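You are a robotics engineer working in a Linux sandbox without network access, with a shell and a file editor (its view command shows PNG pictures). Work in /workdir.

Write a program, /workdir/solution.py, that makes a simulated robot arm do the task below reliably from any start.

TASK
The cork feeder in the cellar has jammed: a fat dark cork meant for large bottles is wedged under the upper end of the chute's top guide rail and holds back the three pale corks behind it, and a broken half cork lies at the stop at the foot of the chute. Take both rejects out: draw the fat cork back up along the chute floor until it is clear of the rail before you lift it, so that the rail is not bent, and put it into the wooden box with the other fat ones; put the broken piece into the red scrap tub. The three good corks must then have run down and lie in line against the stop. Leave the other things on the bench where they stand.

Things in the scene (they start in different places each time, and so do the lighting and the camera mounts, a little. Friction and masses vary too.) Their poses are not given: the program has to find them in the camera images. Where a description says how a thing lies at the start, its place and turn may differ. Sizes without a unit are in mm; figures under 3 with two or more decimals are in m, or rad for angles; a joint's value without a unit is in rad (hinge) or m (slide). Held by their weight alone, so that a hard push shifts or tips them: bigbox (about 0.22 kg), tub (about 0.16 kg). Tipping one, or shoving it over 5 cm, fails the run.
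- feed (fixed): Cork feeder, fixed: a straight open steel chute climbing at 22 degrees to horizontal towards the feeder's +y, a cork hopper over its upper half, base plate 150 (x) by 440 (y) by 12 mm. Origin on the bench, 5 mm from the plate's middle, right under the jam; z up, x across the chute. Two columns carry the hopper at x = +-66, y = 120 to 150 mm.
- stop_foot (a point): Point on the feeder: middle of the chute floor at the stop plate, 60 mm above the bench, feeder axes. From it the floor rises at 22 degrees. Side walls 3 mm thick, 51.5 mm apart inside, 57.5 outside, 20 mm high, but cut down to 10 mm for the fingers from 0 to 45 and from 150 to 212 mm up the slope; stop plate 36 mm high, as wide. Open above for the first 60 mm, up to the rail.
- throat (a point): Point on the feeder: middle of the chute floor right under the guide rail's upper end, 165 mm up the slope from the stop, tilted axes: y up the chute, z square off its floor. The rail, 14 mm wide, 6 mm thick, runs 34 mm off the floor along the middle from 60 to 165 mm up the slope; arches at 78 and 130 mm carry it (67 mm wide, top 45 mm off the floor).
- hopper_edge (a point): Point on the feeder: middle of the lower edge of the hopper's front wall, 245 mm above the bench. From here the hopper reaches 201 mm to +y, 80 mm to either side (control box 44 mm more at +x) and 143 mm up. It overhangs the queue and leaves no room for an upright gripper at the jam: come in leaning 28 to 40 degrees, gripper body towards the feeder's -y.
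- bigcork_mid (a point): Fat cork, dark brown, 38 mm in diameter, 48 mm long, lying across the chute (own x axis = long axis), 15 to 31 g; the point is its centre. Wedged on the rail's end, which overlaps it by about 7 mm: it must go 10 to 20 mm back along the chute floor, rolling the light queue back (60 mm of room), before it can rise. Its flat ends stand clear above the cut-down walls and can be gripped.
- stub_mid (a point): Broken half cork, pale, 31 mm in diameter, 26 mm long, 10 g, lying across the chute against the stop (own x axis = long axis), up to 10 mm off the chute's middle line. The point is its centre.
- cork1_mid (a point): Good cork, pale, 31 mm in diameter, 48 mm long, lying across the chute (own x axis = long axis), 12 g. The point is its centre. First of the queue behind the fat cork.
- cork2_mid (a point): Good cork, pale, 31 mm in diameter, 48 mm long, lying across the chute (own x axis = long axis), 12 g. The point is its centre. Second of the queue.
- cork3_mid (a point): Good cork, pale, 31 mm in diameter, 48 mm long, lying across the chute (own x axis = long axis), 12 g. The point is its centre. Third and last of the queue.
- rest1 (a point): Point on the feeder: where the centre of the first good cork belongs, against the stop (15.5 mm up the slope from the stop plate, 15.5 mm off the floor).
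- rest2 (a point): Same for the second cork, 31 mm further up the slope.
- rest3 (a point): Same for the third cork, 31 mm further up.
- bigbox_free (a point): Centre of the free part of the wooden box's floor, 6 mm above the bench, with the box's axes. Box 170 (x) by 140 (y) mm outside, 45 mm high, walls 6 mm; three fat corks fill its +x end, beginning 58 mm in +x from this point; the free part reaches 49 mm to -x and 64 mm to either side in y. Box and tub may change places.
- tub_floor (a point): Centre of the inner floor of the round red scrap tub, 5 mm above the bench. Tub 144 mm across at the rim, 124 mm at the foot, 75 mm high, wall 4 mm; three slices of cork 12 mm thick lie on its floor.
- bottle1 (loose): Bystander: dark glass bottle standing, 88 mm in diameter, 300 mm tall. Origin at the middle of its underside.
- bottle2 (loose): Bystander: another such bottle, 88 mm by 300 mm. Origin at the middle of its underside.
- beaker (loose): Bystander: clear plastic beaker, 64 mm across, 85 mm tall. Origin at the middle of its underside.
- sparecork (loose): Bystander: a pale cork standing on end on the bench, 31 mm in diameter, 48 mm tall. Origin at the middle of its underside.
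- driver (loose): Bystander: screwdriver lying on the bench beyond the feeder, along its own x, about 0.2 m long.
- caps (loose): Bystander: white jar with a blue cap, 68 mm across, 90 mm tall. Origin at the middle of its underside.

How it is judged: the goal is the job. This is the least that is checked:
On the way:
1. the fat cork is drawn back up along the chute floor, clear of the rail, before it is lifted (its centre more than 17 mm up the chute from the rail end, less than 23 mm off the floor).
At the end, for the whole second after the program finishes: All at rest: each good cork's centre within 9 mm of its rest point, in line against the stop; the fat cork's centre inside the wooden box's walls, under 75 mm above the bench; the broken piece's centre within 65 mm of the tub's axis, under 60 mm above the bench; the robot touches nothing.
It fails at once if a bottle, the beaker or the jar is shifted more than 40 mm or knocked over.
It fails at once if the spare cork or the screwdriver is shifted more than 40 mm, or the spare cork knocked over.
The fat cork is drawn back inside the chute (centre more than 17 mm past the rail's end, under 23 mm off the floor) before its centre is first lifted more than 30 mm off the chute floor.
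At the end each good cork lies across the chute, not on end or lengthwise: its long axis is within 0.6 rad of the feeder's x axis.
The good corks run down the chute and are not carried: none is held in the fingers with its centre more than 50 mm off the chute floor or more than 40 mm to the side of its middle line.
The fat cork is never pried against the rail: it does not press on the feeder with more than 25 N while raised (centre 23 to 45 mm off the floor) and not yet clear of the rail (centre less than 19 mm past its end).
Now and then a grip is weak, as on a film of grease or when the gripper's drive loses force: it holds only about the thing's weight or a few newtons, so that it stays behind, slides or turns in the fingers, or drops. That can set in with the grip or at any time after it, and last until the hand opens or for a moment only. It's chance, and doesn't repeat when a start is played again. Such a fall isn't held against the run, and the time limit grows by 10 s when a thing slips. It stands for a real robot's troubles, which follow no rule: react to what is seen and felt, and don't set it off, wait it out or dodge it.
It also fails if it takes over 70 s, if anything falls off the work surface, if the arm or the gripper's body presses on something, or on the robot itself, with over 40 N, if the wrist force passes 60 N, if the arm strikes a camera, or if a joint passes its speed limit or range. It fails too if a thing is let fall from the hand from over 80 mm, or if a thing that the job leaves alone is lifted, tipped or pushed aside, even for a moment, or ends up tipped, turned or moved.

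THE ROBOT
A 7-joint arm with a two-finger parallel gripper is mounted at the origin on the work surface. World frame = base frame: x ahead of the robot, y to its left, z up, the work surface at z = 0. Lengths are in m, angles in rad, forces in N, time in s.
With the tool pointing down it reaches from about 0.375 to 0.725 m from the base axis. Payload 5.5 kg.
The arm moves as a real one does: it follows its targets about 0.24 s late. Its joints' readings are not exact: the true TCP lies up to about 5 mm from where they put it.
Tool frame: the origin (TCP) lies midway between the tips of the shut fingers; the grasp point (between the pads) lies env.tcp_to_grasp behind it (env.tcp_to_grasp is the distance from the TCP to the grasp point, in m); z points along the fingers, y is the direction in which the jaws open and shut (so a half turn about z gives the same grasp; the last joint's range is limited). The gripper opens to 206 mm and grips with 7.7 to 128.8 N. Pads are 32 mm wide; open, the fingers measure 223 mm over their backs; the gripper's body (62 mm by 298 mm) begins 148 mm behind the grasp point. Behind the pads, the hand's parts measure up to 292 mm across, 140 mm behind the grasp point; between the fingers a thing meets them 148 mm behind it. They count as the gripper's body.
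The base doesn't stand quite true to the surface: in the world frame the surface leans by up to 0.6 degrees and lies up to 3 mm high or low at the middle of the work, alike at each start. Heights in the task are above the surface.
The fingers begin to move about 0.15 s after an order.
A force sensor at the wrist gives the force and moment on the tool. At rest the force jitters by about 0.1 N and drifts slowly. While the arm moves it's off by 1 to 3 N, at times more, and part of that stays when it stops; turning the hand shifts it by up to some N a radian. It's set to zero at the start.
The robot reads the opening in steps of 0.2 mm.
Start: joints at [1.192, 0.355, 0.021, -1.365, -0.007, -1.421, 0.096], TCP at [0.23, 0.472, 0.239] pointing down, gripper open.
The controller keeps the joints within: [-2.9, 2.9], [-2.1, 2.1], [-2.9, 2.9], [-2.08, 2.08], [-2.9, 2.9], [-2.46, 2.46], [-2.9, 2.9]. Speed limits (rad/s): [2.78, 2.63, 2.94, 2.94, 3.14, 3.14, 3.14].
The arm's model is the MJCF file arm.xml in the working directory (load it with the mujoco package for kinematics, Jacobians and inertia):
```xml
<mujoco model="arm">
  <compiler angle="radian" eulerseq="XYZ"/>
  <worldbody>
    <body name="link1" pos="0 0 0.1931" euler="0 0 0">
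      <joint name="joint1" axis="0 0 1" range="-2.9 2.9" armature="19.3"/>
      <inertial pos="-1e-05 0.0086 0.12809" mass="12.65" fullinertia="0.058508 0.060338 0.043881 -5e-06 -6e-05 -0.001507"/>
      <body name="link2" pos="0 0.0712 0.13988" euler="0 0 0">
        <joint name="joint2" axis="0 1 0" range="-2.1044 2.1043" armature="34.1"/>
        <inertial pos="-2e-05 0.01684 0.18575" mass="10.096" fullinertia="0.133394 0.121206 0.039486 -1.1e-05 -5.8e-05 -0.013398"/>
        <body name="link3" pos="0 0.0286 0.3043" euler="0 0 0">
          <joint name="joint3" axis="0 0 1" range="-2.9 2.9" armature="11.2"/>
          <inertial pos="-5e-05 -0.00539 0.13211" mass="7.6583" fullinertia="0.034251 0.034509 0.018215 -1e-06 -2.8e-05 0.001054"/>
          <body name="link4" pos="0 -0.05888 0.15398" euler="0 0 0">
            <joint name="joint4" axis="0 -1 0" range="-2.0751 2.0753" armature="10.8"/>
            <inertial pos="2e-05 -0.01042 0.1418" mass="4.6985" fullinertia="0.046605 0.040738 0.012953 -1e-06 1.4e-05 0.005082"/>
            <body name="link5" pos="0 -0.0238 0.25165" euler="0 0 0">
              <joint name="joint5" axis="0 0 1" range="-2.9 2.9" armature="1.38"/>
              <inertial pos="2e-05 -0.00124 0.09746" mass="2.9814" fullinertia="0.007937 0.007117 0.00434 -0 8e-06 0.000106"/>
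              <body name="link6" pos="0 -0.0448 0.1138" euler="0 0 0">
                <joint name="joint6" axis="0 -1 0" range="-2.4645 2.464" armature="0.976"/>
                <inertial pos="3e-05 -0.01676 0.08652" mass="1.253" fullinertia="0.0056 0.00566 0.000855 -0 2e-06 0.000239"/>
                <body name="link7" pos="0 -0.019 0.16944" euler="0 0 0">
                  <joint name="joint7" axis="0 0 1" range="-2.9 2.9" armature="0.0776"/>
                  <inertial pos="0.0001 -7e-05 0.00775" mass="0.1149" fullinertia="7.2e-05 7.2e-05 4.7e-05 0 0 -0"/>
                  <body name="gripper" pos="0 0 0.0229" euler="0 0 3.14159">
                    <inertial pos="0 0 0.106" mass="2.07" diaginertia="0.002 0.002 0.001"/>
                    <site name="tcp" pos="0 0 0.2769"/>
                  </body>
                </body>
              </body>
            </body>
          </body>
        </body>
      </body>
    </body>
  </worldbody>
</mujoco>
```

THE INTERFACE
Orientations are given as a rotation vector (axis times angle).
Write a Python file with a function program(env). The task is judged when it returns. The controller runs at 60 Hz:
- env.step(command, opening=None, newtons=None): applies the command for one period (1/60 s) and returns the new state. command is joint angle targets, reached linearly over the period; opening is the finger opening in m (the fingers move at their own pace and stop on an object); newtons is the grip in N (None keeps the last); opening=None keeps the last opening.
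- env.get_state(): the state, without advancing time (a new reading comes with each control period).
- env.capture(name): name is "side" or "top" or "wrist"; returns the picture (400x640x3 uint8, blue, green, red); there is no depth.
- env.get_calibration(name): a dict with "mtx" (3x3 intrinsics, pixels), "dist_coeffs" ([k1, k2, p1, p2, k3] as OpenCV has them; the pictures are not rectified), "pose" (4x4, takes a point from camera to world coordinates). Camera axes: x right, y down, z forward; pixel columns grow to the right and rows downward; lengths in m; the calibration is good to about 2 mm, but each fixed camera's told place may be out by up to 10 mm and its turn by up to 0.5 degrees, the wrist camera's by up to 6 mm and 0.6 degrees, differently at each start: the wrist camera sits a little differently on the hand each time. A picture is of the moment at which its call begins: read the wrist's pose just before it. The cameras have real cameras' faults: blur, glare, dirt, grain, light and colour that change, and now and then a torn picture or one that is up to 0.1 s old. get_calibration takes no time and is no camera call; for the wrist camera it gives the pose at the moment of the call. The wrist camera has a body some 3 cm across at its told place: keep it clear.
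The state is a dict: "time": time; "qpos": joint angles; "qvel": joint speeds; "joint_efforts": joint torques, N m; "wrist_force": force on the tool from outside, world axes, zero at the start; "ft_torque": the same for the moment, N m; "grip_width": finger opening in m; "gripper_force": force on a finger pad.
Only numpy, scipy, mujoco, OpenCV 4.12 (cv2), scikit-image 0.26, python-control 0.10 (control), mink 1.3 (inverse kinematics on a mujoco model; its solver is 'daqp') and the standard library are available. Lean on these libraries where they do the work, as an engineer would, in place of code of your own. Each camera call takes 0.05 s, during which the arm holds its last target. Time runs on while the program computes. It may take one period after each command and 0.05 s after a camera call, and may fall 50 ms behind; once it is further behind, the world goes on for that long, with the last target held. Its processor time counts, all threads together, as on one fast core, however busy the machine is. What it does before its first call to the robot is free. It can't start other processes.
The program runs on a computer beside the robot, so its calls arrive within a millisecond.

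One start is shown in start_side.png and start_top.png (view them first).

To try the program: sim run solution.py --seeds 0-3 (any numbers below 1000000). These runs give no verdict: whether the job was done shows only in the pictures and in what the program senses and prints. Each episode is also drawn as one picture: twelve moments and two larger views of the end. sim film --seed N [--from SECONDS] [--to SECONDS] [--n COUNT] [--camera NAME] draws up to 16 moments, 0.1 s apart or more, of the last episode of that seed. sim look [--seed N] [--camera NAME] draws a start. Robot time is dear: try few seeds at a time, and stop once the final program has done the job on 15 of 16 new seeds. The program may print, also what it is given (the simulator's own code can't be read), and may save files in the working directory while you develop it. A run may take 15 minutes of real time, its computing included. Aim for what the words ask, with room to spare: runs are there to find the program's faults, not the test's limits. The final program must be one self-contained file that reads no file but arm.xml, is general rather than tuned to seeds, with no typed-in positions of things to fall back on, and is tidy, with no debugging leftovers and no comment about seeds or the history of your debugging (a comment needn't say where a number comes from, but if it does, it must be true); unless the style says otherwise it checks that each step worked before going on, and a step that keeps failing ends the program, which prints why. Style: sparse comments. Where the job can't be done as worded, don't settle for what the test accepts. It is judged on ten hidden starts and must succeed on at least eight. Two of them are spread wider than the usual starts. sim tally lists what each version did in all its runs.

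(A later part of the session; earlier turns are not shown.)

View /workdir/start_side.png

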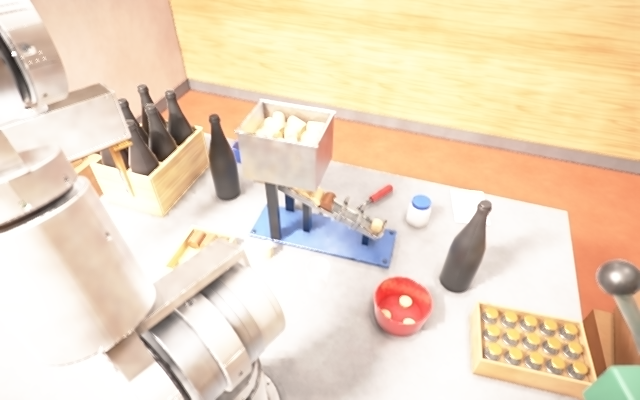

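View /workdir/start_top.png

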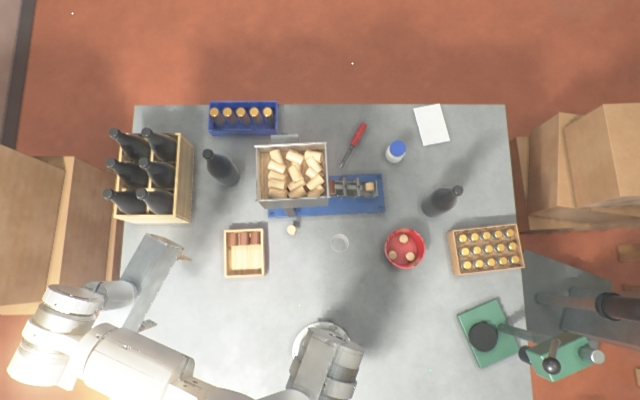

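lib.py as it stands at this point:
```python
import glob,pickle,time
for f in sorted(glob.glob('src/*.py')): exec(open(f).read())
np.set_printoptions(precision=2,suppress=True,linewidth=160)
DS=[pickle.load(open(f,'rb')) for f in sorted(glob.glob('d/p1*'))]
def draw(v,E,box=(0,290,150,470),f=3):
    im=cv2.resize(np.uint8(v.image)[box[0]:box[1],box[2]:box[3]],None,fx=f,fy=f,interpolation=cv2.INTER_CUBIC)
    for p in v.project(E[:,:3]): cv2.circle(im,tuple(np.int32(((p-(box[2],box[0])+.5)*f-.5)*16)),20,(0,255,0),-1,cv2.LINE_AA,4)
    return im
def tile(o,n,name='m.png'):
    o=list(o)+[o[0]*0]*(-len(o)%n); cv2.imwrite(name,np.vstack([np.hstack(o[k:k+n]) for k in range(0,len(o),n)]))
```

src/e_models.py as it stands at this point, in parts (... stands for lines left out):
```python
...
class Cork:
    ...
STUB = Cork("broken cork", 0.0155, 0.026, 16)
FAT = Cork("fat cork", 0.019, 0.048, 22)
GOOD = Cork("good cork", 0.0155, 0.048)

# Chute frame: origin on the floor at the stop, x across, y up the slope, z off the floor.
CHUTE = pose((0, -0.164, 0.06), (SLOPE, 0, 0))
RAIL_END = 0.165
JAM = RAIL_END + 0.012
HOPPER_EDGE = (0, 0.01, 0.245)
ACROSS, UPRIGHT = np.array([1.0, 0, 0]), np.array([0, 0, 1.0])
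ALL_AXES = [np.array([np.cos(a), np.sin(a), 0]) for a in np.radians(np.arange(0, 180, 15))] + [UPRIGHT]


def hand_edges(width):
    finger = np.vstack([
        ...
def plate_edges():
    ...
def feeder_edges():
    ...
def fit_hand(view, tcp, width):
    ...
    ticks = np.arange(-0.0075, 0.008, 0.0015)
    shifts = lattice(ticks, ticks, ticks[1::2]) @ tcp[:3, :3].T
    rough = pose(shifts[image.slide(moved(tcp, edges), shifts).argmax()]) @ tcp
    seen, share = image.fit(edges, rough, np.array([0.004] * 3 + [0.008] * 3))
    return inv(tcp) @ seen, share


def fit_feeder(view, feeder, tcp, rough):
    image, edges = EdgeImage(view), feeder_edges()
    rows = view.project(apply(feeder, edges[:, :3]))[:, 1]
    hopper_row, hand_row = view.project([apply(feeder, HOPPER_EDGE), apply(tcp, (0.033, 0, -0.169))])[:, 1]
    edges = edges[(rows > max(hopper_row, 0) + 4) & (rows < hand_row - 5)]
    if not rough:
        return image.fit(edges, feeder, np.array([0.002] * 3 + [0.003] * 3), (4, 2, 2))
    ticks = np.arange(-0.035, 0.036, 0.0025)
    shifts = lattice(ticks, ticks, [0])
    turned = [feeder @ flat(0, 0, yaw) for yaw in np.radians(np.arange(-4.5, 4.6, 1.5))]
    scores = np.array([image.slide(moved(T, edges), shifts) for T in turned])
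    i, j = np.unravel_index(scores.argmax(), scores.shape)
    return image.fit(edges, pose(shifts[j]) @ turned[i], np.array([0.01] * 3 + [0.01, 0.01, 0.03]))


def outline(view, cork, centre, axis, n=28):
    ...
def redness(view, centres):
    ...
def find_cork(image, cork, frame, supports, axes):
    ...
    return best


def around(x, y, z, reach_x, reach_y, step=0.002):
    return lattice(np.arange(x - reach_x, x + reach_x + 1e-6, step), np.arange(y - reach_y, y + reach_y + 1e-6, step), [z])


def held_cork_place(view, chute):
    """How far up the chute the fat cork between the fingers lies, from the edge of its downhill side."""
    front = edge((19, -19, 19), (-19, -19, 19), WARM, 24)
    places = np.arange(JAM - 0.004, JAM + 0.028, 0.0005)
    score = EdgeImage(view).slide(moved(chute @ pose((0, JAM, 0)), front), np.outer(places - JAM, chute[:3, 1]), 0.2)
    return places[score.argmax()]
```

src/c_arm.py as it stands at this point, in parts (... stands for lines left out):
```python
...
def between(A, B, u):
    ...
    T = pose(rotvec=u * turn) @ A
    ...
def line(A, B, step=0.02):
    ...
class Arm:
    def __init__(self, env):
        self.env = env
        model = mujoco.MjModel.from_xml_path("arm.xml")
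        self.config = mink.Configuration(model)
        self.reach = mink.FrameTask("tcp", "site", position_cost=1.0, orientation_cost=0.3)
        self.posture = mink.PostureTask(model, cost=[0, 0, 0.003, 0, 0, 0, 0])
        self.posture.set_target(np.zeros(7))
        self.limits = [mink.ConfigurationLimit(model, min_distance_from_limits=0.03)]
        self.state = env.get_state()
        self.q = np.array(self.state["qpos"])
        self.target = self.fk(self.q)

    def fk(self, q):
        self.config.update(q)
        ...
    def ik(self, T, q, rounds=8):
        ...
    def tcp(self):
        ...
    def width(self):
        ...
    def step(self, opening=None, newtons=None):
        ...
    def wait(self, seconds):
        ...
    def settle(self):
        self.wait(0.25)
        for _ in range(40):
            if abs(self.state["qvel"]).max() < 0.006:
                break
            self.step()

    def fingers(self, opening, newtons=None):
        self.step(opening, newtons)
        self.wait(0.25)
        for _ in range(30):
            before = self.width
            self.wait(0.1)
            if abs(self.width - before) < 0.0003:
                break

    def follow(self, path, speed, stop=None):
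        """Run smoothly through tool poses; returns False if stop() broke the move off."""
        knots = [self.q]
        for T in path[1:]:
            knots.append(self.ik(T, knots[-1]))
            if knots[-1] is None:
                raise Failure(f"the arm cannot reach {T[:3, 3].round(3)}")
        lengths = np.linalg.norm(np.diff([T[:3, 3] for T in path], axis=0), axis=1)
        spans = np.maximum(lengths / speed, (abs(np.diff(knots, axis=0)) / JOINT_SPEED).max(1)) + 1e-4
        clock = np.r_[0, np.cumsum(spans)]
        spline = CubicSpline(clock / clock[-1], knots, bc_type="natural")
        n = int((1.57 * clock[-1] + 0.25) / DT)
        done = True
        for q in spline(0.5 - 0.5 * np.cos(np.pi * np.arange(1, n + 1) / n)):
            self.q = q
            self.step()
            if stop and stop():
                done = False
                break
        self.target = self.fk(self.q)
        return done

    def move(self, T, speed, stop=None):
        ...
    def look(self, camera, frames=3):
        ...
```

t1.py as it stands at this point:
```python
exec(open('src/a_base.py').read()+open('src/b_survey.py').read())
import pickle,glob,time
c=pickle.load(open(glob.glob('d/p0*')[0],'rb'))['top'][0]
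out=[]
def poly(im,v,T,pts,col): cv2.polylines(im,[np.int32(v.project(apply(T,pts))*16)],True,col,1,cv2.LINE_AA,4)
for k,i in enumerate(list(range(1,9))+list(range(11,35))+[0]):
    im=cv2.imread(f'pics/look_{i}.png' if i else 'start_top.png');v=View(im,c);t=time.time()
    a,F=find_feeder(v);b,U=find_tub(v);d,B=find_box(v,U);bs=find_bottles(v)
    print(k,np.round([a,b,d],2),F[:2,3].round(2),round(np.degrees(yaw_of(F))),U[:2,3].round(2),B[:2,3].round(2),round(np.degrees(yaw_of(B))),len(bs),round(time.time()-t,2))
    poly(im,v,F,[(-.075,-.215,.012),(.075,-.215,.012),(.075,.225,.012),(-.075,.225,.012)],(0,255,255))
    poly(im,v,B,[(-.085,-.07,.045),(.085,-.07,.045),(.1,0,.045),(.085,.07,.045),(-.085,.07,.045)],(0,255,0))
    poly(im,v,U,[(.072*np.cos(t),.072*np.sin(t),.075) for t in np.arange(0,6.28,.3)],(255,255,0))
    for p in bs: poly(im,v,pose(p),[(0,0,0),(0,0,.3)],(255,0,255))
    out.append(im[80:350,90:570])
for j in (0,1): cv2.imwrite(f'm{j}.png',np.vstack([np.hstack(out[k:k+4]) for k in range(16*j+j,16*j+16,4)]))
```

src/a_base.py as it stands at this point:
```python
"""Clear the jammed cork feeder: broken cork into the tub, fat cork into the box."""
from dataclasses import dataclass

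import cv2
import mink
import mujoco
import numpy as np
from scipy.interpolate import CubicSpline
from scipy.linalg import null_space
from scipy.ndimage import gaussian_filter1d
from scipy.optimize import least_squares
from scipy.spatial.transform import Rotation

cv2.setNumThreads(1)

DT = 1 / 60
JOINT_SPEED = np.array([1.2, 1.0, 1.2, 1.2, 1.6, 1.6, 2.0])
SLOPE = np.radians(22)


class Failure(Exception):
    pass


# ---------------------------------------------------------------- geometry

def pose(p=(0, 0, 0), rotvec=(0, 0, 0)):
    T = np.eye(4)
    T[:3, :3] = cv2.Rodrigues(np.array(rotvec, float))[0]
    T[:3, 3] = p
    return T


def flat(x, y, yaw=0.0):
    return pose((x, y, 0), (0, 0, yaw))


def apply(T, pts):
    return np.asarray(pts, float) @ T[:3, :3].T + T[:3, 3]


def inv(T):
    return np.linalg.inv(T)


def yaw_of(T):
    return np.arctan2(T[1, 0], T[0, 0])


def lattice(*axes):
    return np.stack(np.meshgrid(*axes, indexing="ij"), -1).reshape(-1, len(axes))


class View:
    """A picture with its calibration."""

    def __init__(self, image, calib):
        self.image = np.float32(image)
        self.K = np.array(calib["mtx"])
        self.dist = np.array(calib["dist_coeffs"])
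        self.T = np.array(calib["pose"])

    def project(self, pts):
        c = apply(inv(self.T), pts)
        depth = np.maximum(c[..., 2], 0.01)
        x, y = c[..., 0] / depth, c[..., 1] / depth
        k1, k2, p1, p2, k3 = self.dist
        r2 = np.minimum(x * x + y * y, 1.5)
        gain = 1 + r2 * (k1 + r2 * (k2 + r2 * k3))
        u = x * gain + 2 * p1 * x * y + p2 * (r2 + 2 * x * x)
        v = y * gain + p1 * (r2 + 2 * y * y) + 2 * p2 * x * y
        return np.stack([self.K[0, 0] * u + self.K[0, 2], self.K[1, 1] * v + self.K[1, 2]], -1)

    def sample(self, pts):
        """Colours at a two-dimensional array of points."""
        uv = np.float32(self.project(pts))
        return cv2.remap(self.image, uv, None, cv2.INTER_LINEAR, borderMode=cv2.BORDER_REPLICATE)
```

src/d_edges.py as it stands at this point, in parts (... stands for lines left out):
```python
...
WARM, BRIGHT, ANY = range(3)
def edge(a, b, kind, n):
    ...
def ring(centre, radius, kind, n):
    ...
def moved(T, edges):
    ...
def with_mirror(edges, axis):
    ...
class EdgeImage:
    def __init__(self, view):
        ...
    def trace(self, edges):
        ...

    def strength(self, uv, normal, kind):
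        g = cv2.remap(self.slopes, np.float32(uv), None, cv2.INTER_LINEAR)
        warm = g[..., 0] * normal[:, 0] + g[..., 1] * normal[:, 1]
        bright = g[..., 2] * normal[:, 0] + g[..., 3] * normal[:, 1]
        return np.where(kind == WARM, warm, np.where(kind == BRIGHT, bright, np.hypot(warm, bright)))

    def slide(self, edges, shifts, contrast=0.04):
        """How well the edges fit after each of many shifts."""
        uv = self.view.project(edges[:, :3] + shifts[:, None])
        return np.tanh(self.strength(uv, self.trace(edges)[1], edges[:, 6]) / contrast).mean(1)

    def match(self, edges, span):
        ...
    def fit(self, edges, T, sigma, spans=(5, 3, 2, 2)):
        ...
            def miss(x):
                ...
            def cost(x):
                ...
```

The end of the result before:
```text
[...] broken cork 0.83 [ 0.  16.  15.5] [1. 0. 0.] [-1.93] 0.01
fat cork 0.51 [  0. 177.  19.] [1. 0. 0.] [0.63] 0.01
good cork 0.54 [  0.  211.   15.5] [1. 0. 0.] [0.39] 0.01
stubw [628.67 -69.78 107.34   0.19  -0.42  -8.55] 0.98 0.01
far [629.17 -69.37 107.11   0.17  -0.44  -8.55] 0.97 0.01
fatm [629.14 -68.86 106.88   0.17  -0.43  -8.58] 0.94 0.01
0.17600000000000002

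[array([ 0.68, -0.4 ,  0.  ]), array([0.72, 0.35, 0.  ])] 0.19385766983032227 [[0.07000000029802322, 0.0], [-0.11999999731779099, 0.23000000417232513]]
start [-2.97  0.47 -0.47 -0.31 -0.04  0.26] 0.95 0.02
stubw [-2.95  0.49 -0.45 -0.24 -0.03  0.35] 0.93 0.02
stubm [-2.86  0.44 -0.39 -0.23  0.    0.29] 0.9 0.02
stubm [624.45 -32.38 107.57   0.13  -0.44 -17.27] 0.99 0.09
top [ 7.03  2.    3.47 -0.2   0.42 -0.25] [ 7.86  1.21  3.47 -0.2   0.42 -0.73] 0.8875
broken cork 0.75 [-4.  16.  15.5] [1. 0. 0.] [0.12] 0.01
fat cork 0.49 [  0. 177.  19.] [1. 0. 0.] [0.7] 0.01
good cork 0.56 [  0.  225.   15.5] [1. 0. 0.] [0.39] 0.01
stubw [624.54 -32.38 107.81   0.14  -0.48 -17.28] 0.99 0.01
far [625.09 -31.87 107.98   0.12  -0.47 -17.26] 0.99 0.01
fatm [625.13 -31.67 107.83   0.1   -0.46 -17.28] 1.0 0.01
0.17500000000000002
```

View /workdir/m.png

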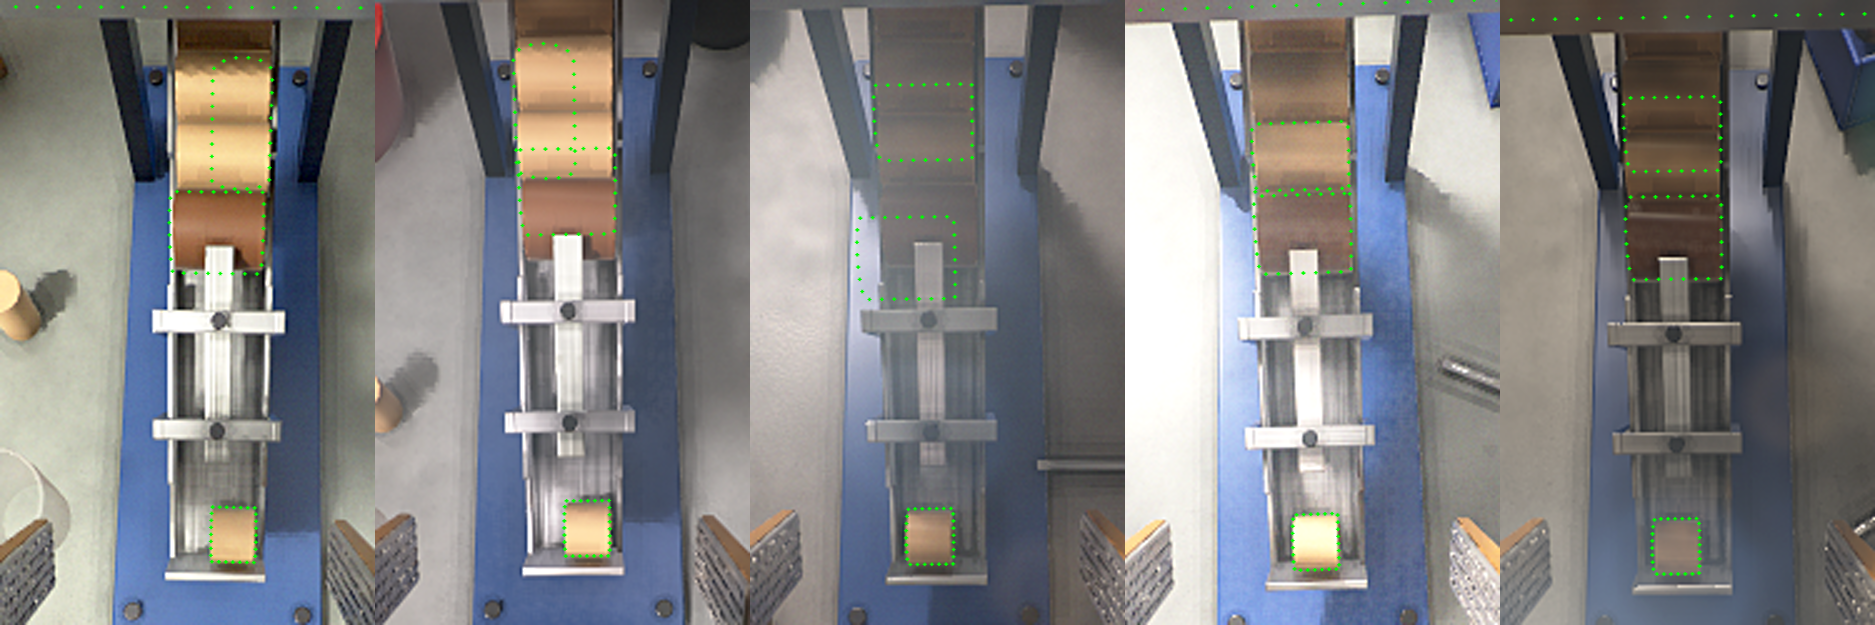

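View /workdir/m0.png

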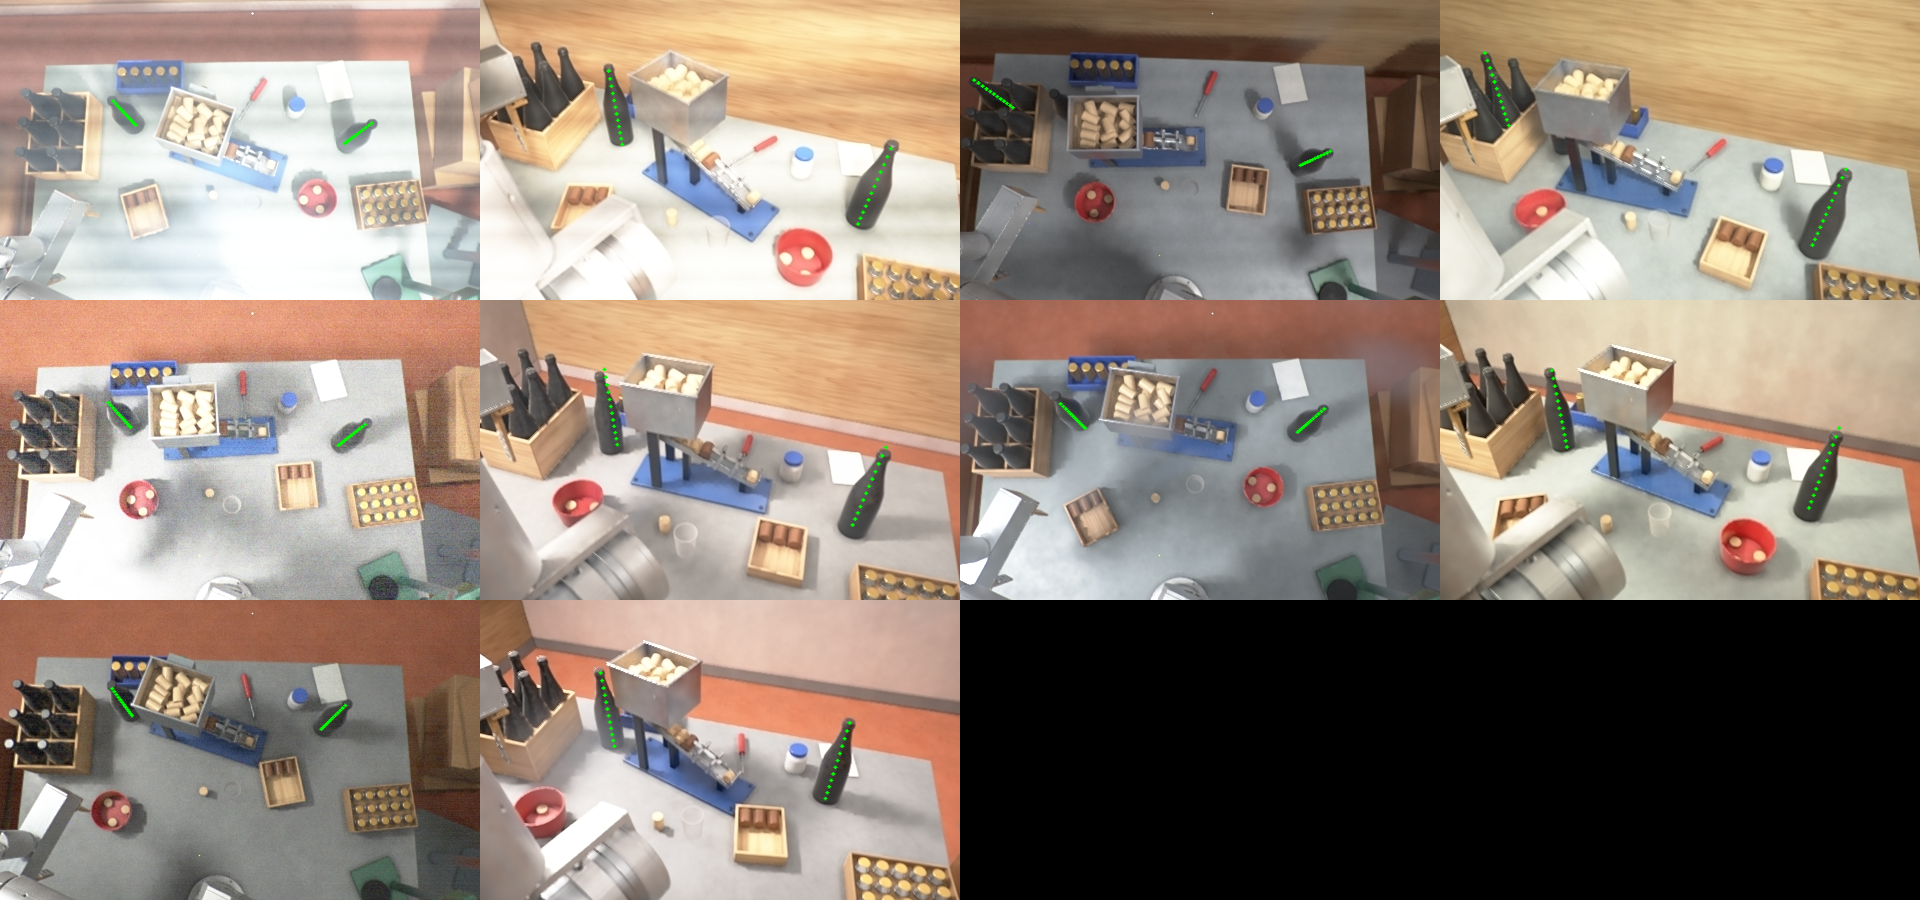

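```bash
cd /workdir; python - <<'E'
s=open('src/e_models.py').read()
s=s.replace('HOPPER_EDGE = (0, 0.01,','HOPPER_EDGE = (0, 0.004,')
s=s.replace('def held_cork_place','def fat_cork_place').replace('the fat cork between the fingers lies, from the edge of its downhill side.','the fat cork lies, from the edge of its downhill side, and how plain that edge is.').replace('    return places[score.argmax()]\n','    return places[score.argmax()], score.max()\n')
s=s.replace("front = edge((19, -19, 19), (-19, -19, 19), WARM, 24)","front = with_mirror(edge((20, -19, 19), (5, -19, 19), WARM, 12), 0)")
open('src/e_models.py','w').write(s)
s=open('src/c_arm.py').read()
a=s.index('    def follow');b=s.index('    def look')
s=s[:a]+'''    def solve(self, path):
        knots = [self.q]
        for T in path[1:]:
            knots.append(self.ik(T, knots[-1]))
            if knots[-1] is None:
                return None
        return knots

    def follow(self, path, speed, limit=15.0):
        """Run smoothly through tool poses, watching the wrist force and what the fingers hold."""
        knots = self.solve(path)
        if knots is None:
            raise Setback(f"the arm cannot reach {path[-1][:3, 3].round(3)}")
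        lengths = np.linalg.norm(np.diff([T[:3, 3] for T in path], axis=0), axis=1)
        spans = np.hypot(lengths / speed, np.linalg.norm(np.diff(knots, axis=0) / JOINT_SPEED, axis=1)) + 1e-4
        clock = np.r_[0, np.cumsum(spans)]
        spline = CubicSpline(clock / clock[-1], knots, bc_type="natural")
        n = int((1.57 * clock[-1] + 0.2) / DT)
        progress = 0.5 - 0.5 * np.cos(np.pi * np.minimum(np.arange(1, n + LAG / DT) / n, 1))
        rest = self.wait(0.05)
        try:
            for self.q in spline(progress):
                self.step()
                if np.linalg.norm(self.state["wrist_force"] - rest) > limit:
                    for self.q in np.linspace(self.q, self.state["qpos"], 4 if speed < 0.1 else 12):
                        self.step()
                    raise Bump("the hand met something")
                if self.held and self.width < self.held:
                    raise Setback("it slipped from the fingers")
        finally:
            self.target = self.fk(self.q)

    def move(self, T, speed, limit=15.0):
        self.follow(line(self.target, T), speed, limit)

    def lower(self, T):
        """Go slowly to a pose, or to just short of what is in the way; returns the distance left."""
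        try:
            self.move(T, 0.035, 5.0)
        except Bump:
            self.move(self.target @ pose((0, 0, -0.003)), 0.05, np.inf)
        return np.linalg.norm((self.target - T)[:3, 3])

    def grip(self, newtons, least, most):
        self.fingers(0.0, newtons)
        if not least < self.width < most:
            raise Setback(f"the fingers shut to {1000 * self.width:.0f} mm")
        self.held = least

    def release(self):
        self.held = None
        self.fingers(self.width + 0.012)

'''+s[b:]
s=s.replace('''        self.target = self.fk(self.q)

    def fk''','''        self.target = self.fk(self.q)
        self.held = None  # while holding a thing: the opening below which it is gone

    def fk''')
s=s.replace('''        self.wait(0.25)
        for _ in range(40):
            if abs(self.state["qvel"]).max() < 0.006:''','''        self.wait(0.1)
        for _ in range(30):
            if abs(self.state["qvel"]).max() < 0.006:''')
s=s.replace('''        self.step(opening, newtons)
        self.wait(0.25)''','''        self.step(opening, newtons)
        self.wait(0.2)''')
open('src/c_arm.py','w').write(s)
s=open('src/a_base.py').read()
s=s.replace('''class Failure(Exception):
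    pass
''','''class Failure(Exception):
    """The job cannot go on."""


class Setback(Failure):
    """A step went wrong, but may be tried again."""


class Bump(Setback):
    """A move was broken off by the wrist force."""
''').replace('DT = 1 / 60\n','DT = 1 / 60\nLAG = 0.24\n').replace('[1.2, 1.0, 1.2, 1.2, 1.6, 1.6, 2.0]','[1.6, 1.5, 1.6, 1.8, 2.0, 2.0, 2.2]')
open('src/a_base.py','w').write(s)
s=open('src/b_survey.py').read()
s+='''def newcomers(before, after, hidden):
    """For each bench cell, how much a warm-coloured thing of a cork's size has appeared there."""
    old, new = (plan_view(view, 0.018) for view in (before, after))
    change = np.array([cv2.blur(c, (5, 5)) - cv2.blur(c, (31, 31)) for c in new - old])
    tint = np.linalg.norm(change - change.mean(0), axis=0)
    warmth = cv2.blur(new[2] - new[0], (5, 5))
    mask = np.ones(after.image.shape[:2], np.uint8)
    for corners in hidden:
        cv2.fillConvexPoly(mask, cv2.convexHull(np.int32(after.project(corners))), 0)
    cells = np.float32(after.project(np.dstack([GRID_X, GRID_Y, np.full_like(GRID_X, 0.018)])))
    seen = cv2.remap(mask, cells, None, cv2.INTER_NEAREST)
    return (tint + 0.15 * abs(change.mean(0))) * ramp(warmth, 0.03, 0.15) * seen


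'''
open('src/b_survey.py','w').write(s)
E
cat > src/f_plan.py <<'E'
# ---------------------------------------------------------------- keeping clear

# The tool pointing down, with its jaws along x and its camera towards +y.
DOWN = np.array([[0, 1, 0, 0], [1, 0, 0, 0], [0, 0, -1, 0], [0, 0, 0, 1.0]])
HOPPER = ((-0.085, -0.002, 0.245), (0.125, 0.21, 0.39))
COLUMNS = ((-0.075, 0.115, 0), (0.075, 0.155, 0.245))
TROUGH = ((-0.034, -0.005, -0.005), (0.034, 0.36, 0.05))
MARGIN = 0.035


def hand_points(width):
    """Points on the fingers, the gripper's body, the camera and the wrist, in the tool frame."""
    back = width / 2 + 0.012
    return np.vstack([
        lattice((-0.016, 0.016), (-back, back), np.arange(-0.15, 0.001, 0.03)), [(0, 0, 0.015)],
        lattice((-0.033, 0.033), np.linspace(-0.149, 0.149, 11), (-0.26, -0.205, -0.152)),
        lattice([0], np.linspace(-0.149, 0.149, 11), [-0.152]),
        lattice((0.06, 0.097), (-0.004, 0.032), (-0.274, -0.238)),
        lattice((-0.045, 0.045), (-0.045, 0.045), (-0.3, -0.36, -0.42))])


def back_off(T, distance):
    return T @ pose((0, 0, -distance))


def at_height(T, z):
    return pose((0, 0, max(z - T[2, 3], 0))) @ T


def rounded(corners):
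    """A path through tool poses with its corners rounded."""
    path = np.array([corners[0]] + [T for A, B in zip(corners, corners[1:]) for T in line(A, B, 0.01)[1:]])
    padded = np.pad(path, ((8, 8), (0, 0), (0, 0)), "reflect", reflect_type="odd")
    path = gaussian_filter1d(padded, 2, axis=0)[8:-8]
    path = path[np.unique(np.linspace(0, len(path) - 1, len(path) // 2 + 2).round().astype(int))]
    path[:, :3, :3] = Rotation.from_matrix(path[:, :3, :3]).as_matrix()
    return list(path)


class Scene:
    def __init__(self, top, side):
        self.views = (top, side)
        feeder_score, self.feeder = find_feeder(top)
        tub_score, self.tub = find_tub(top)
        box_score, self.box = find_box(top, self.tub)
        if min(feeder_score, tub_score, box_score) < 0.25:
            raise Setback("the feeder, the tub or the box cannot be made out")
        self.feeder, _ = EdgeImage(top).fit(plate_edges(), self.feeder,
                                            np.array([0.02, 0.02, 1e-4, 1e-4, 1e-4, 0.05]), (3, 2))
        self.bottles = find_bottles(self.views)
        self.bench = np.eye(4)

    def anchor(self, feeder):
        """Carry the correction that a close look gave the feeder over to the tub and the box."""
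        change = feeder @ inv(self.feeder)
        self.feeder = feeder
        self.tub, self.box, self.bench = change @ self.tub, change @ self.box, change @ self.bench

    @property
    def chute(self):
        return self.feeder @ CHUTE

    def clearance(self, path, width):
        """For each pose, the distance from the hand to the feeder, the bottles and the robot's own column."""
        hand = hand_points(width)
        pts = np.array([apply(T, hand) for T in path])
        gaps = []
        for frame, (low, high) in ((self.feeder, HOPPER), (self.feeder, COLUMNS), (self.chute, TROUGH)):
            local = apply(inv(frame), pts)
            gaps.append(np.linalg.norm(local - np.clip(local, low, high), axis=-1))
        posts = [(b, r, h) for b in self.bottles for r, h in ((0.048, 0.185), (0.036, 0.23), (0.022, 0.303))]
        for foot, radius, height in posts + [(np.zeros(3), 0.15, 0.6)]:
            out = np.hypot(pts[..., 0] - foot[0], pts[..., 1] - foot[1]) - radius
            gaps.append(np.hypot(np.maximum(out, 0), np.maximum(pts[..., 2] - height, 0)))
        return np.min(gaps, axis=(0, 2))

    def routes(self, start, goal, width):
        """Clear paths above the low things on the bench, the lower ones first."""
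        ends = self.clearance([start, goal], width)
        for z in (0.15, 0.21, 0.28, 0.36, 0.45):
            A, B = at_height(start, z), at_height(goal, z)
            middle = between(A, B, 0.5)
            radius = np.hypot(*middle[:2, 3])
            for wanted in (radius, 0.42, 0.36, 0.3):
                via = pose((*(middle[:2, 3] * (wanted / radius - 1)), 0)) @ middle
                path = rounded([start, A, via, B, goal])
                places = np.array(path)[:, :3, 3]
                need = np.min([0.7 * gap + 0.15 * np.linalg.norm(places - end, axis=1)
                               for gap, end in zip(ends, places[[0, -1]])], axis=0)
                if (self.clearance(path, width) >= np.minimum(need, MARGIN)).all():
                    yield path


E
cat > src/g_job.py <<'E'
# ---------------------------------------------------------------- the job

LOOK_WIDTH = 0.13
FAT_LEAN = 30
DRAWN = JAM + 0.015
ATTEMPTS = 5


class Job:
    def __init__(self, env):
        self.arm = Arm(env)
        self.home, self.home_width = self.arm.target, self.arm.width
        self.scene = self.retry(lambda: Scene(self.arm.look("top", 5), self.arm.look("side")))
        self.mount, share = fit_hand(self.arm.look("wrist"), self.arm.tcp, self.arm.width)
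        self.mount_known = share > 0.6

    def retry(self, step):
        for _ in range(ATTEMPTS - 1):
            try:
                return step()
            except Setback:
                self.arm.wait(0.3)
        return step()

    def run(self):
        self.arm.step(LOOK_WIDTH)
        self.travel(self.foot_view())
        self.retry(self.measure_feeder)
        self.remove(STUB, self.take_stub)
        self.remove(FAT, self.take_fat)
        self.check_queue()

    # -- moving

    def travel(self, goal, speed=0.6):
        arm = self.arm
        if np.allclose(goal, arm.target, atol=0.002):
            return
        for path in self.scene.routes(arm.target, goal, arm.width if arm.held else max(arm.width, LOOK_WIDTH)):
            if arm.solve(path):
                return arm.follow(path, speed)
        raise Setback(f"there is no clear way to {goal[:3, 3].round(3)}")

    def reachable(self, T):
        return self.arm.solve(line(self.arm.target, T, 0.1)) or self.arm.ik(T, self.arm.q, 30) is not None

    def in_chute(self, x, y, z, lean):
        return self.scene.chute @ pose((x, y, z), (np.radians(lean) - SLOPE, 0, 0)) @ DOWN

    def best_lean(self, x, y, z, leans):
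        """The tool pose at a point of the chute with the first lean that is in reach and clear of the bottles."""
        for margin in (0.02, 0.005):
            for lean in leans:
                T = self.in_chute(x, y, z, lean)
                if self.scene.clearance([T], 0.07, feeder=False)[0] > margin and self.reachable(back_off(T, 0.025)):
                    return lean
        raise Setback("the hand has no room at the chute")

    def foot_view(self):
        return self.in_chute(0, 0.025, 0.085, self.best_lean(0, 0.025, 0.085, (22, 15, 8, 0)))

    # -- looking

    def wrist_view(self):
        self.arm.settle()
        tcp, view = self.arm.tcp, self.arm.look("wrist")
        view.T = tcp @ inv(self.mount) @ inv(tcp) @ view.T
        return view

    def measure_feeder(self):
        arm = self.arm
        arm.settle()
        mount, share = fit_hand(arm.look("wrist"), arm.tcp, arm.width)
        if share > 0.6:
            self.mount = between(self.mount, mount, 0.5) if self.mount_known else mount
            self.mount_known = True
        feeder, share = fit_feeder(self.wrist_view(), self.scene.feeder, arm.tcp, rough=True)
        if share < 0.65 or not self.mount_known:
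            arm.move(arm.target @ pose((0.005, 0.008, -0.005)), 0.1)
            raise Setback("the wrist camera cannot make out the feeder and the fingers")
        self.scene.anchor(feeder)

    def inspect(self, T):
        """Look at the chute from about the pose T, and bring the feeder's pose up to date."""
        self.arm.step(LOOK_WIDTH)
        if np.linalg.norm((T - self.arm.target)[:3, 3]) > 0.03:
            self.travel(T)
        if self.arm.width < LOOK_WIDTH - 0.01:
            self.arm.fingers(LOOK_WIDTH)
        view = self.wrist_view()
        feeder, share = fit_feeder(view, self.scene.feeder, self.arm.tcp, rough=False)
        if share > 0.7:
            self.scene.feeder = feeder
        return view

    def search_chute(self, view, cork, floors):
        """Centre of a cork lying on one of the stretches (y from, y to, height) of the chute, or None."""
        image = EdgeImage(view)
        finds = [find_cork(image, cork, self.scene.chute, around(0, (a + b) / 2, z, 0.014, (b - a) / 2, 0.001), ALL_AXES)
                 for a, b, z in floors]
        score, centre, _ = max(finds, key=lambda find: find[0])
        return centre if score > 0.45 else None

    # -- taking a reject out of the chute

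    def grip_in_chute(self, cork, x, y, z, lean):
        arm = self.arm
        grasp = self.in_chute(x, y, z, lean)
        sizes = sorted((cork.length, 2 * cork.radius))
        arm.step(sizes[1] + 0.018)
        arm.follow(rounded([arm.target, self.in_chute(x, y, max(z + 0.04, 0.075), lean),
                            self.in_chute(x, y, z + 0.028, lean)]), 0.2)
        if arm.lower(grasp) > 0.008:
            raise Setback("the fingers met something on the way down")
        arm.settle()
        arm.grip(cork.grip, sizes[0] - 0.006, np.hypot(*sizes))

    def lift_loose(self, cork, centre):
        """Take a cork that the rail does not hold, with the fingertips above the walls and the arches."""
        x, y, z = centre
        y = 0.022 if y < 0.032 else min(y, 0.052) if y < 0.066 else y
        z = max(z - 0.006, 0.014 if y < 0.032 else 0.024 if y < 0.066 else 0.049)
        lean = min(self.best_lean(x, y, height, (22, 15, 8, 0)) for height in (z, 0.06, 0.085))
        self.grip_in_chute(cork, x, y, z + 0.016 * np.sin(SLOPE - np.radians(lean)), lean)
        self.arm.move(self.in_chute(x, y + 0.003, max(z + 0.04, 0.085), lean), 0.15, 10)

    def take_stub(self):
        view = self.inspect(self.foot_view())
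        centre = self.search_chute(view, STUB, [(0.012, 0.05, 0), (0.06, 0.14, 0.04)])
        if centre is not None:
            self.lift_loose(STUB, centre)
        return centre is not None

    def take_fat(self):
        arm = self.arm
        view = self.inspect(self.in_chute(0, 0.15, 0.09, FAT_LEAN))
        place, plainness = fat_cork_place(view, self.scene.chute)
        if plainness < 0.06:
            centre = self.search_chute(view, FAT, [(0.085, 0.17, 0.04)])
            if centre is None:
                centre = self.search_chute(self.inspect(self.foot_view()), FAT, [(0.015, 0.06, 0.028)])
            if centre is not None:
                self.lift_loose(FAT, centre)
            return centre is not None
        # The pads sit a little downhill of the cork's centre, so that they miss the next cork.
        y, z = place - 0.003, 0.016
        self.grip_in_chute(FAT, 0, y, z, FAT_LEAN)
        y += max(DRAWN - place, 0.004)
        arm.move(self.in_chute(0, y, z + 0.0005, FAT_LEAN), 0.03, 22)
        place, _ = fat_cork_place(self.wrist_view(), self.scene.chute)
        if place < RAIL_END + FAT.radius + 0.002:
            raise Setback("it did not come clear of the rail")
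        arm.move(self.in_chute(0, y, 0.09, FAT_LEAN), 0.09, 8)
        return True

    # -- putting it away

    def container(self, cork):
        """The frame of the place where a reject is set down."""
        return self.scene.box @ pose((-0.026, 0, 0.006)) if cork is FAT else self.scene.tub @ pose((0, 0, 0.017))

    def put_away(self, cork):
        arm = self.arm
        options = []
        for yaw in np.radians(np.arange(-180, 180, 15)):
            T = self.container(cork) @ pose((0, 0, cork.radius + 0.002), (0, 0, yaw)) @ DOWN
            room = self.scene.clearance([back_off(T, d) for d in (0, 0.06, 0.12)], arm.width).min()
            turn = Rotation.from_matrix(T[:3, :3] @ arm.target[:3, :3].T).magnitude()
            if room > 0.005:
                options.append((0.01 * turn - min(room, 0.05), T))
        drop = next((T for _, T in sorted(options, key=lambda option: option[0]) if self.reachable(T)), None)
        if drop is None:
            raise Failure(f"the hand has no room to put the {cork.name} away")
        self.travel(back_off(drop, 0.022), 0.35)
        if arm.lower(drop) > 0.025:
            raise Failure(f"the {cork.name} does not go into its container")
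        arm.release()
        arm.move(at_height(arm.target, 0.12), 0.3)

    def is_put_away(self, cork, place):
        x, y, _ = apply(inv(self.scene.box if cork is FAT else self.scene.tub), place)
        return max(abs(x) - 0.079, abs(y) - 0.064) < 0 if cork is FAT else np.hypot(x, y) < 0.065

    def remove(self, cork, take):
        arm = self.arm
        near_chute = True
        for _ in range(ATTEMPTS):
            try:
                if (near_chute and take()) or self.take_fallen(cork, take if not near_chute else None):
                    self.put_away(cork)
                return
            except Setback as setback:
                print(f"{cork.name}: {setback}")
                near_chute = abs(apply(inv(self.scene.chute), arm.tcp[:3, 3])[0]) < 0.06
                self.let_go()
        raise Failure(f"the {cork.name} could not be put away in {ATTEMPTS} attempts")

    def let_go(self):
        """After a setback: open the hand, unless that would drop something, and back out."""
        arm = self.arm
        arm.settle()
        x, _, z = apply(inv(self.scene.chute), arm.target[:3, 3])
        height = z if abs(x) < 0.03 else arm.target[2, 3]
        if arm.held and arm.width > arm.held and height > 0.065:
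            raise Failure("the hand is stuck with a cork in it")
        arm.release()
        if height < 0.085:
            arm.move(back_off(arm.target, 0.09 - height), 0.15, 30)

    # -- a reject that fell

    def fallen_places(self):
        """Where the bench has changed since the start, seen with the arm back where it was then."""
        arm, scene = self.arm, self.scene
        self.travel(self.home)
        arm.fingers(self.home_width)
        hidden = [apply(frame, lattice(*zip(*box))) for frame, box in ((scene.chute, TROUGH), (scene.feeder, HOPPER))]
        hidden.append(apply(self.home, hand_points(self.home_width)))
        top, side = (newcomers(old, arm.look(name, 5), hidden) for old, name in zip(scene.views, ("top", "side")))
        score = (top + 0.25 * (side + cv2.dilate(side, np.ones((9, 9))))) * (np.hypot(GRID_X, GRID_Y) > 0.18)
        places = []
        while len(places) < 3 and score.max() > 0.04:
            x, y = GRID_X.flat[score.argmax()], GRID_Y.flat[score.argmax()]
            places.append(apply(scene.bench, (x, y, 0)))
            score[np.hypot(GRID_X - x, GRID_Y - y) < 0.06] = 0
        return places

    def poses_over(self, point, yaws):
        """Tool poses at a point, upright or leaning in the plane of the pads, each with its lean."""
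        return [(pose(point, (0, 0, yaw)) @ pose(rotvec=(lean, 0, 0)) @ DOWN, abs(lean))
                for lean in np.radians((0, 20, -20, 40, -40)) for yaw in yaws]

    def choose(self, options, width, cost=lambda T: 0.0):
        """The best reachable pose of those that the hand can slide into along its axis."""
        ranked = []
        for T, lean in options:
            room = self.scene.clearance([back_off(T, d) for d in (0, 0.04, 0.08, 0.12)], width).min()
            turn = Rotation.from_matrix(T[:3, :3] @ self.arm.target[:3, :3].T).magnitude()
            if room > 0.004:
                ranked.append((0.01 * turn + 0.04 * lean - min(room, 0.05) + cost(T), T))
        return next((T for _, T in sorted(ranked, key=lambda entry: entry[0]) if self.reachable(T)), None)

    def look_for(self, cork, place):
        """Look closely at a place on the bench: the picture and the cork's centre and axis, or None."""
        scene = self.scene
        T = self.choose(self.poses_over(place + (0, 0, 0.02), np.radians(np.arange(0, 360, 30))), 0.03)
        if T is None:
            return None
        self.arm.step(0.09)
        self.travel(back_off(T, 0.11 / -T[2, 2]))
        floor = place[2]
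        for frame, half, height in ((scene.feeder, (0.075, 0.22), 0.012), (scene.box, (0.08, 0.065), 0.006),
                                    (scene.tub, (0.05, 0.05), 0.012)):
            floor += height * (abs(apply(inv(frame), place)[:2]) < half).all()
        centre = np.r_[place[:2], np.inf]
        for _ in range(8):
            image, before = EdgeImage(self.wrist_view()), centre
            score, centre, axis = find_cork(image, cork, np.eye(4), around(*before[:2], floor, 0.03, 0.03), ALL_AXES)
            if score < 0.45:
                break
            if np.linalg.norm(centre - before) < 0.003:
                return image, centre, axis
        return None

    def take_from_bench(self, cork, image, centre, axis):
        arm = self.arm
        heading = np.arctan2(axis[1], axis[0])
        sizes = sorted((cork.length, 2 * cork.radius))

        def opening(T):
            return (cork.length if abs(T[:3, 1] @ axis) > 0.7 else 2 * cork.radius) + 0.014

        def clutter(T):
            back = opening(T) / 2 + np.array([0.002, 0.008, 0.014])
            sweep = lattice(np.linspace(-0.02, 0.02, 9), np.r_[back, -back], (0.005, -0.015, -0.035))
            return 0.3 * image.busyness(apply(T, sweep))

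        yaws = heading + np.radians(np.arange(0, 360, 30 if axis[2] else 90))
        grasp = self.choose(self.poses_over(centre - (0, 0, 0.002), yaws), sizes[1] + 0.014, clutter)
        if grasp is None:
            raise Failure(f"the {cork.name} fell where the hand cannot get at it")
        arm.step(opening(grasp))
        self.travel(back_off(grasp, 0.1 / -grasp[2, 2]))
        arm.move(back_off(grasp, 0.03), 0.12, 5)
        if arm.lower(grasp) > 0.012:
            raise Setback("the fingers met something on the way down")
        arm.grip(cork.grip, sizes[0] - 0.006, np.hypot(*sizes))
        arm.move(back_off(grasp, 0.1 / -grasp[2, 2]), 0.25)

    def take_fallen(self, cork, take_from_chute):
        """Pick a fallen reject up; returns False if it lies in its container already."""
        for place in self.fallen_places():
            if self.is_put_away(cork, place):
                return False
            found = self.look_for(cork, place)
            if found:
                self.take_from_bench(cork, *found)
                return True
        if take_from_chute and take_from_chute():
            return True
        raise Setback("it is nowhere to be seen")

    # -- the good corks

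    def check_queue(self):
        view = self.inspect(self.foot_view())
        self.last = view


def program(env):
    try:
        Job(env).run()
    except Failure as failure:
        print(f"stopped: {failure}")
    else:
        print("done: both rejects are put away and the good corks lie against the stop")
E
python - <<'E'
s=open('src/f_plan.py').read()
s=s.replace('def clearance(self, path, width):','def clearance(self, path, width, feeder=True):').replace('''        for frame, (low, high) in ((self.feeder, HOPPER), (self.feeder, COLUMNS), (self.chute, TROUGH)):
''','''        blocks = ((self.feeder, HOPPER), (self.feeder, COLUMNS), (self.chute, TROUGH)) if feeder else ()
        for frame, (low, high) in blocks:
''')
open('src/f_plan.py','w').write(s)
s=open('src/d_edges.py').read()
s=s.replace('    def slide(','''    def busyness(self, pts):
        """The share of the points that lie on edges in the picture."""
        g = cv2.remap(self.slopes, np.float32(self.view.project(pts[None])), None, cv2.INTER_LINEAR)
        return ramp(np.linalg.norm(g, axis=-1), 0.015, 0.06).mean()

    def slide(''')
open('src/d_edges.py','w').write(s)
s=open('src/g_job.py').read()
a=s.index('        options = []\n');b=s.index('        if drop is None')
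s=s[:a]+'''        low = self.container(cork) @ pose((0, 0, cork.radius + 0.002))
        drop = self.choose([(low @ flat(0, 0, yaw) @ DOWN, 0) for yaw in np.radians(np.arange(0, 360, 15))], arm.width)
'''+s[b:]
open('src/g_job.py','w').write(s)
E
cat > dbg.txt <<'E'

import pickle as _p
_L=[];_prog=program
def _wrap(cls,n,f):
    o=getattr(cls,n) if cls else globals()[n]
    def w(*a,**k):
        r=o(*a,**k);f(r,*a);return r
    setattr(cls,n,w) if cls else globals().__setitem__(n,w)
_A={}
def _t(): return '%5.1f'%_A['a'].state['time']
_wrap(Arm,'__init__',lambda r,s,e:_A.update(a=s,f=0))
_wrap(Arm,'step',lambda r,s,*a:_A.update(f=max(_A['f'],np.linalg.norm(s.state['wrist_force']))))
def _fo(r,s,path,*a):
    if VERB: print(_t(),'move',s.target[:3,3].round(3),'zmax %.2f'%max(T[2,3] for T in path),'F %.1f'%_A['f'],'w %.1f'%(s.width*1e3),'g %.1f'%s.state['gripper_force'])
    _A['f']=0
_wrap(Arm,'follow',_fo)
_wrap(Arm,'grip',lambda r,s,*a:print(_t(),'grip %.1f'%(s.width*1e3),round(s.state['gripper_force'],1),s.state['wrist_force'].round(1)))
_wrap(Arm,'lower',lambda r,s,*a:r>.001 and print(_t(),'LOWER left',r))
_wrap(Arm,'look',lambda r,s,n,*a:n!='wrist' and _L.append((n,r,None,None)))
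_wrap(Job,'wrist_view',lambda r,s:_L.append(('wrist',r,s.scene.feeder,s.arm.tcp)))
_wrap(Scene,'anchor',lambda r,s,f:(_A.update(k='%d_%d'%tuple(f[:2,3]*1e3)),print('feeder',_A['k'],'tub',s.tub[:3,3].round(3),'box',s.box[:3,3].round(3),np.round(s.bottles,2)[:,:2].tolist())))
_wrap(None,'fit_hand',lambda r,*a:print('hand %.2f'%r[1],end='; '))
_wrap(None,'fit_feeder',lambda r,*a,**k:print('fit %.2f z %.1f'%(r[1],r[0][2,3]*1e3),end='; '))
_wrap(None,'fat_cork_place',lambda r,*a:print('fat',np.round(r,4)))
_wrap(None,'find_cork',lambda r,*a:print('find %.2f'%r[0],r[1].round(3),r[2].round(1),end='; '))
def program(env):
    _L.clear()
    try:_prog(env)
    finally:_p.dump([(n,np.uint8(v.image),dict(mtx=v.K,dist_coeffs=v.dist,pose=v.T),F,T) for n,v,F,T in _L],open('d/r_%s.pkl'%_A.get('k'),'wb'))
E
cat > mk.sh <<'E'
cat src/*.py > solution.py; (cat solution.py; echo "VERB=${1:-0}"; cat dbg.txt $2) > dev.py
E
sh mk.sh 1; sim run dev.py --seeds 0-1
```

```text
seed 0: ran (2.98 s, 1.12 s of it while the program computed)
  peaks (forces smoothed over 0.04 s; joint_speed as a share of its limit): {'wrist_N': 0.12, 'joint_speed': 0.0}
  printed:
    hand 0.95; stopped: there is no clear way to [ 0.615 -0.165  0.148]
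seed 1: ran (2.89 s, 1.02 s of it while the program computed)
  peaks (forces smoothed over 0.04 s; joint_speed as a share of its limit): {'wrist_N': 0.13, 'joint_speed': 0.0}
  printed:
    hand 0.89; stopped: there is no clear way to [ 0.541 -0.177  0.148]
seed 0 drawn, picture: /workdir/pics/film_9_0.png
seed 1 drawn, picture: /workdir/pics/film_9_1.png
2 run
```

```bash
cd /workdir; cat > fake.py <<'E'
from lib import *
import lib,sys
class Env:
    def __init__(s): s.s=dict(time=0,qpos=np.array([1.192,.355,.021,-1.365,-.007,-1.421,.096]),qvel=np.zeros(7),wrist_force=np.zeros(3),grip_width=.2056);s.Q=[]
    def get_state(s): return s.s
    def step(s,q,o=None,n=None):
        s.s=dict(s.s,time=s.s['time']+DT,qpos=np.array(q))
        if o is not None: s.s['grip_width']=o if o else s.obj
        s.Q.append((np.array(q),s.s['grip_width']));return s.s
def mk(F,U,B,bs):
    e=Env();j=Job.__new__(Job);j.arm=Arm(e);j.home=j.arm.target;s=j.scene=Scene.__new__(Scene);s.feeder,s.tub,s.box,s.bottles,s.bench=F,U,B,bs,np.eye(4);return e,j
E
cat > a.py <<'E'
from fake import *
D=DS[3];e,j=mk(D['F'],D['U'],D['B'],[np.array([.65,-.46,0])])
g=j.foot_view();print(j.scene.clearance([j.arm.target,g],.2))
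for p in j.scene.routes(j.arm.target,g,.2):
    print(len(p));q=j.arm.q
    for T in p[:5]:
        r=j.arm.ik(T,q);print(r,j.arm.reach.compute_error(j.arm.config)*1e3);q=j.arm.config.q
    break
p=rounded([j.arm.target,at_height(j.arm.target,.45),at_height(g,.45),g]);print(j.scene.clearance(p,.2));print(np.array(p)[:4,:3,3])
E
python a.py
```

```text
[0.29 0.02]
67
[ 1.2   0.36  0.   -1.36 -0.   -1.42  0.09] [-0. -0.  0.  0. -0.  0.]
[ 1.2   0.35  0.   -1.32 -0.   -1.47  0.09] [ 0. -0.  0.  0. -0.  0.]
[ 1.2   0.35  0.   -1.27 -0.   -1.52  0.09] [-0. -0.  0.  0. -0.  0.]
[ 1.2   0.35  0.   -1.22 -0.   -1.58  0.09] [-0. -0.  0.  0. -0.  0.]
[ 1.2   0.35  0.   -1.16 -0.   -1.63  0.09] [-0. -0.  0.  0. -0.  0.]
[0.29 0.29 0.29 0.3  0.3  0.31 0.31 0.32 0.33 0.33 0.33 0.33 0.32 0.3  0.28 0.27 0.25 0.24 0.23 0.21 0.2  0.18 0.17 0.15 0.14 0.13 0.12 0.11 0.1  0.09 0.08
 0.07 0.06 0.06 0.05 0.05 0.05 0.06 0.06 0.06 0.06 0.07 0.08 0.09 0.1  0.12 0.13 0.14 0.15 0.16 0.16 0.16 0.16 0.16 0.16 0.16 0.16 0.16 0.15 0.13 0.11 0.09
 0.07 0.06 0.04 0.02]
[[0.23 0.47 0.24]
 [0.23 0.47 0.26]
 [0.23 0.47 0.28]
 [0.23 0.47 0.3 ]]
```

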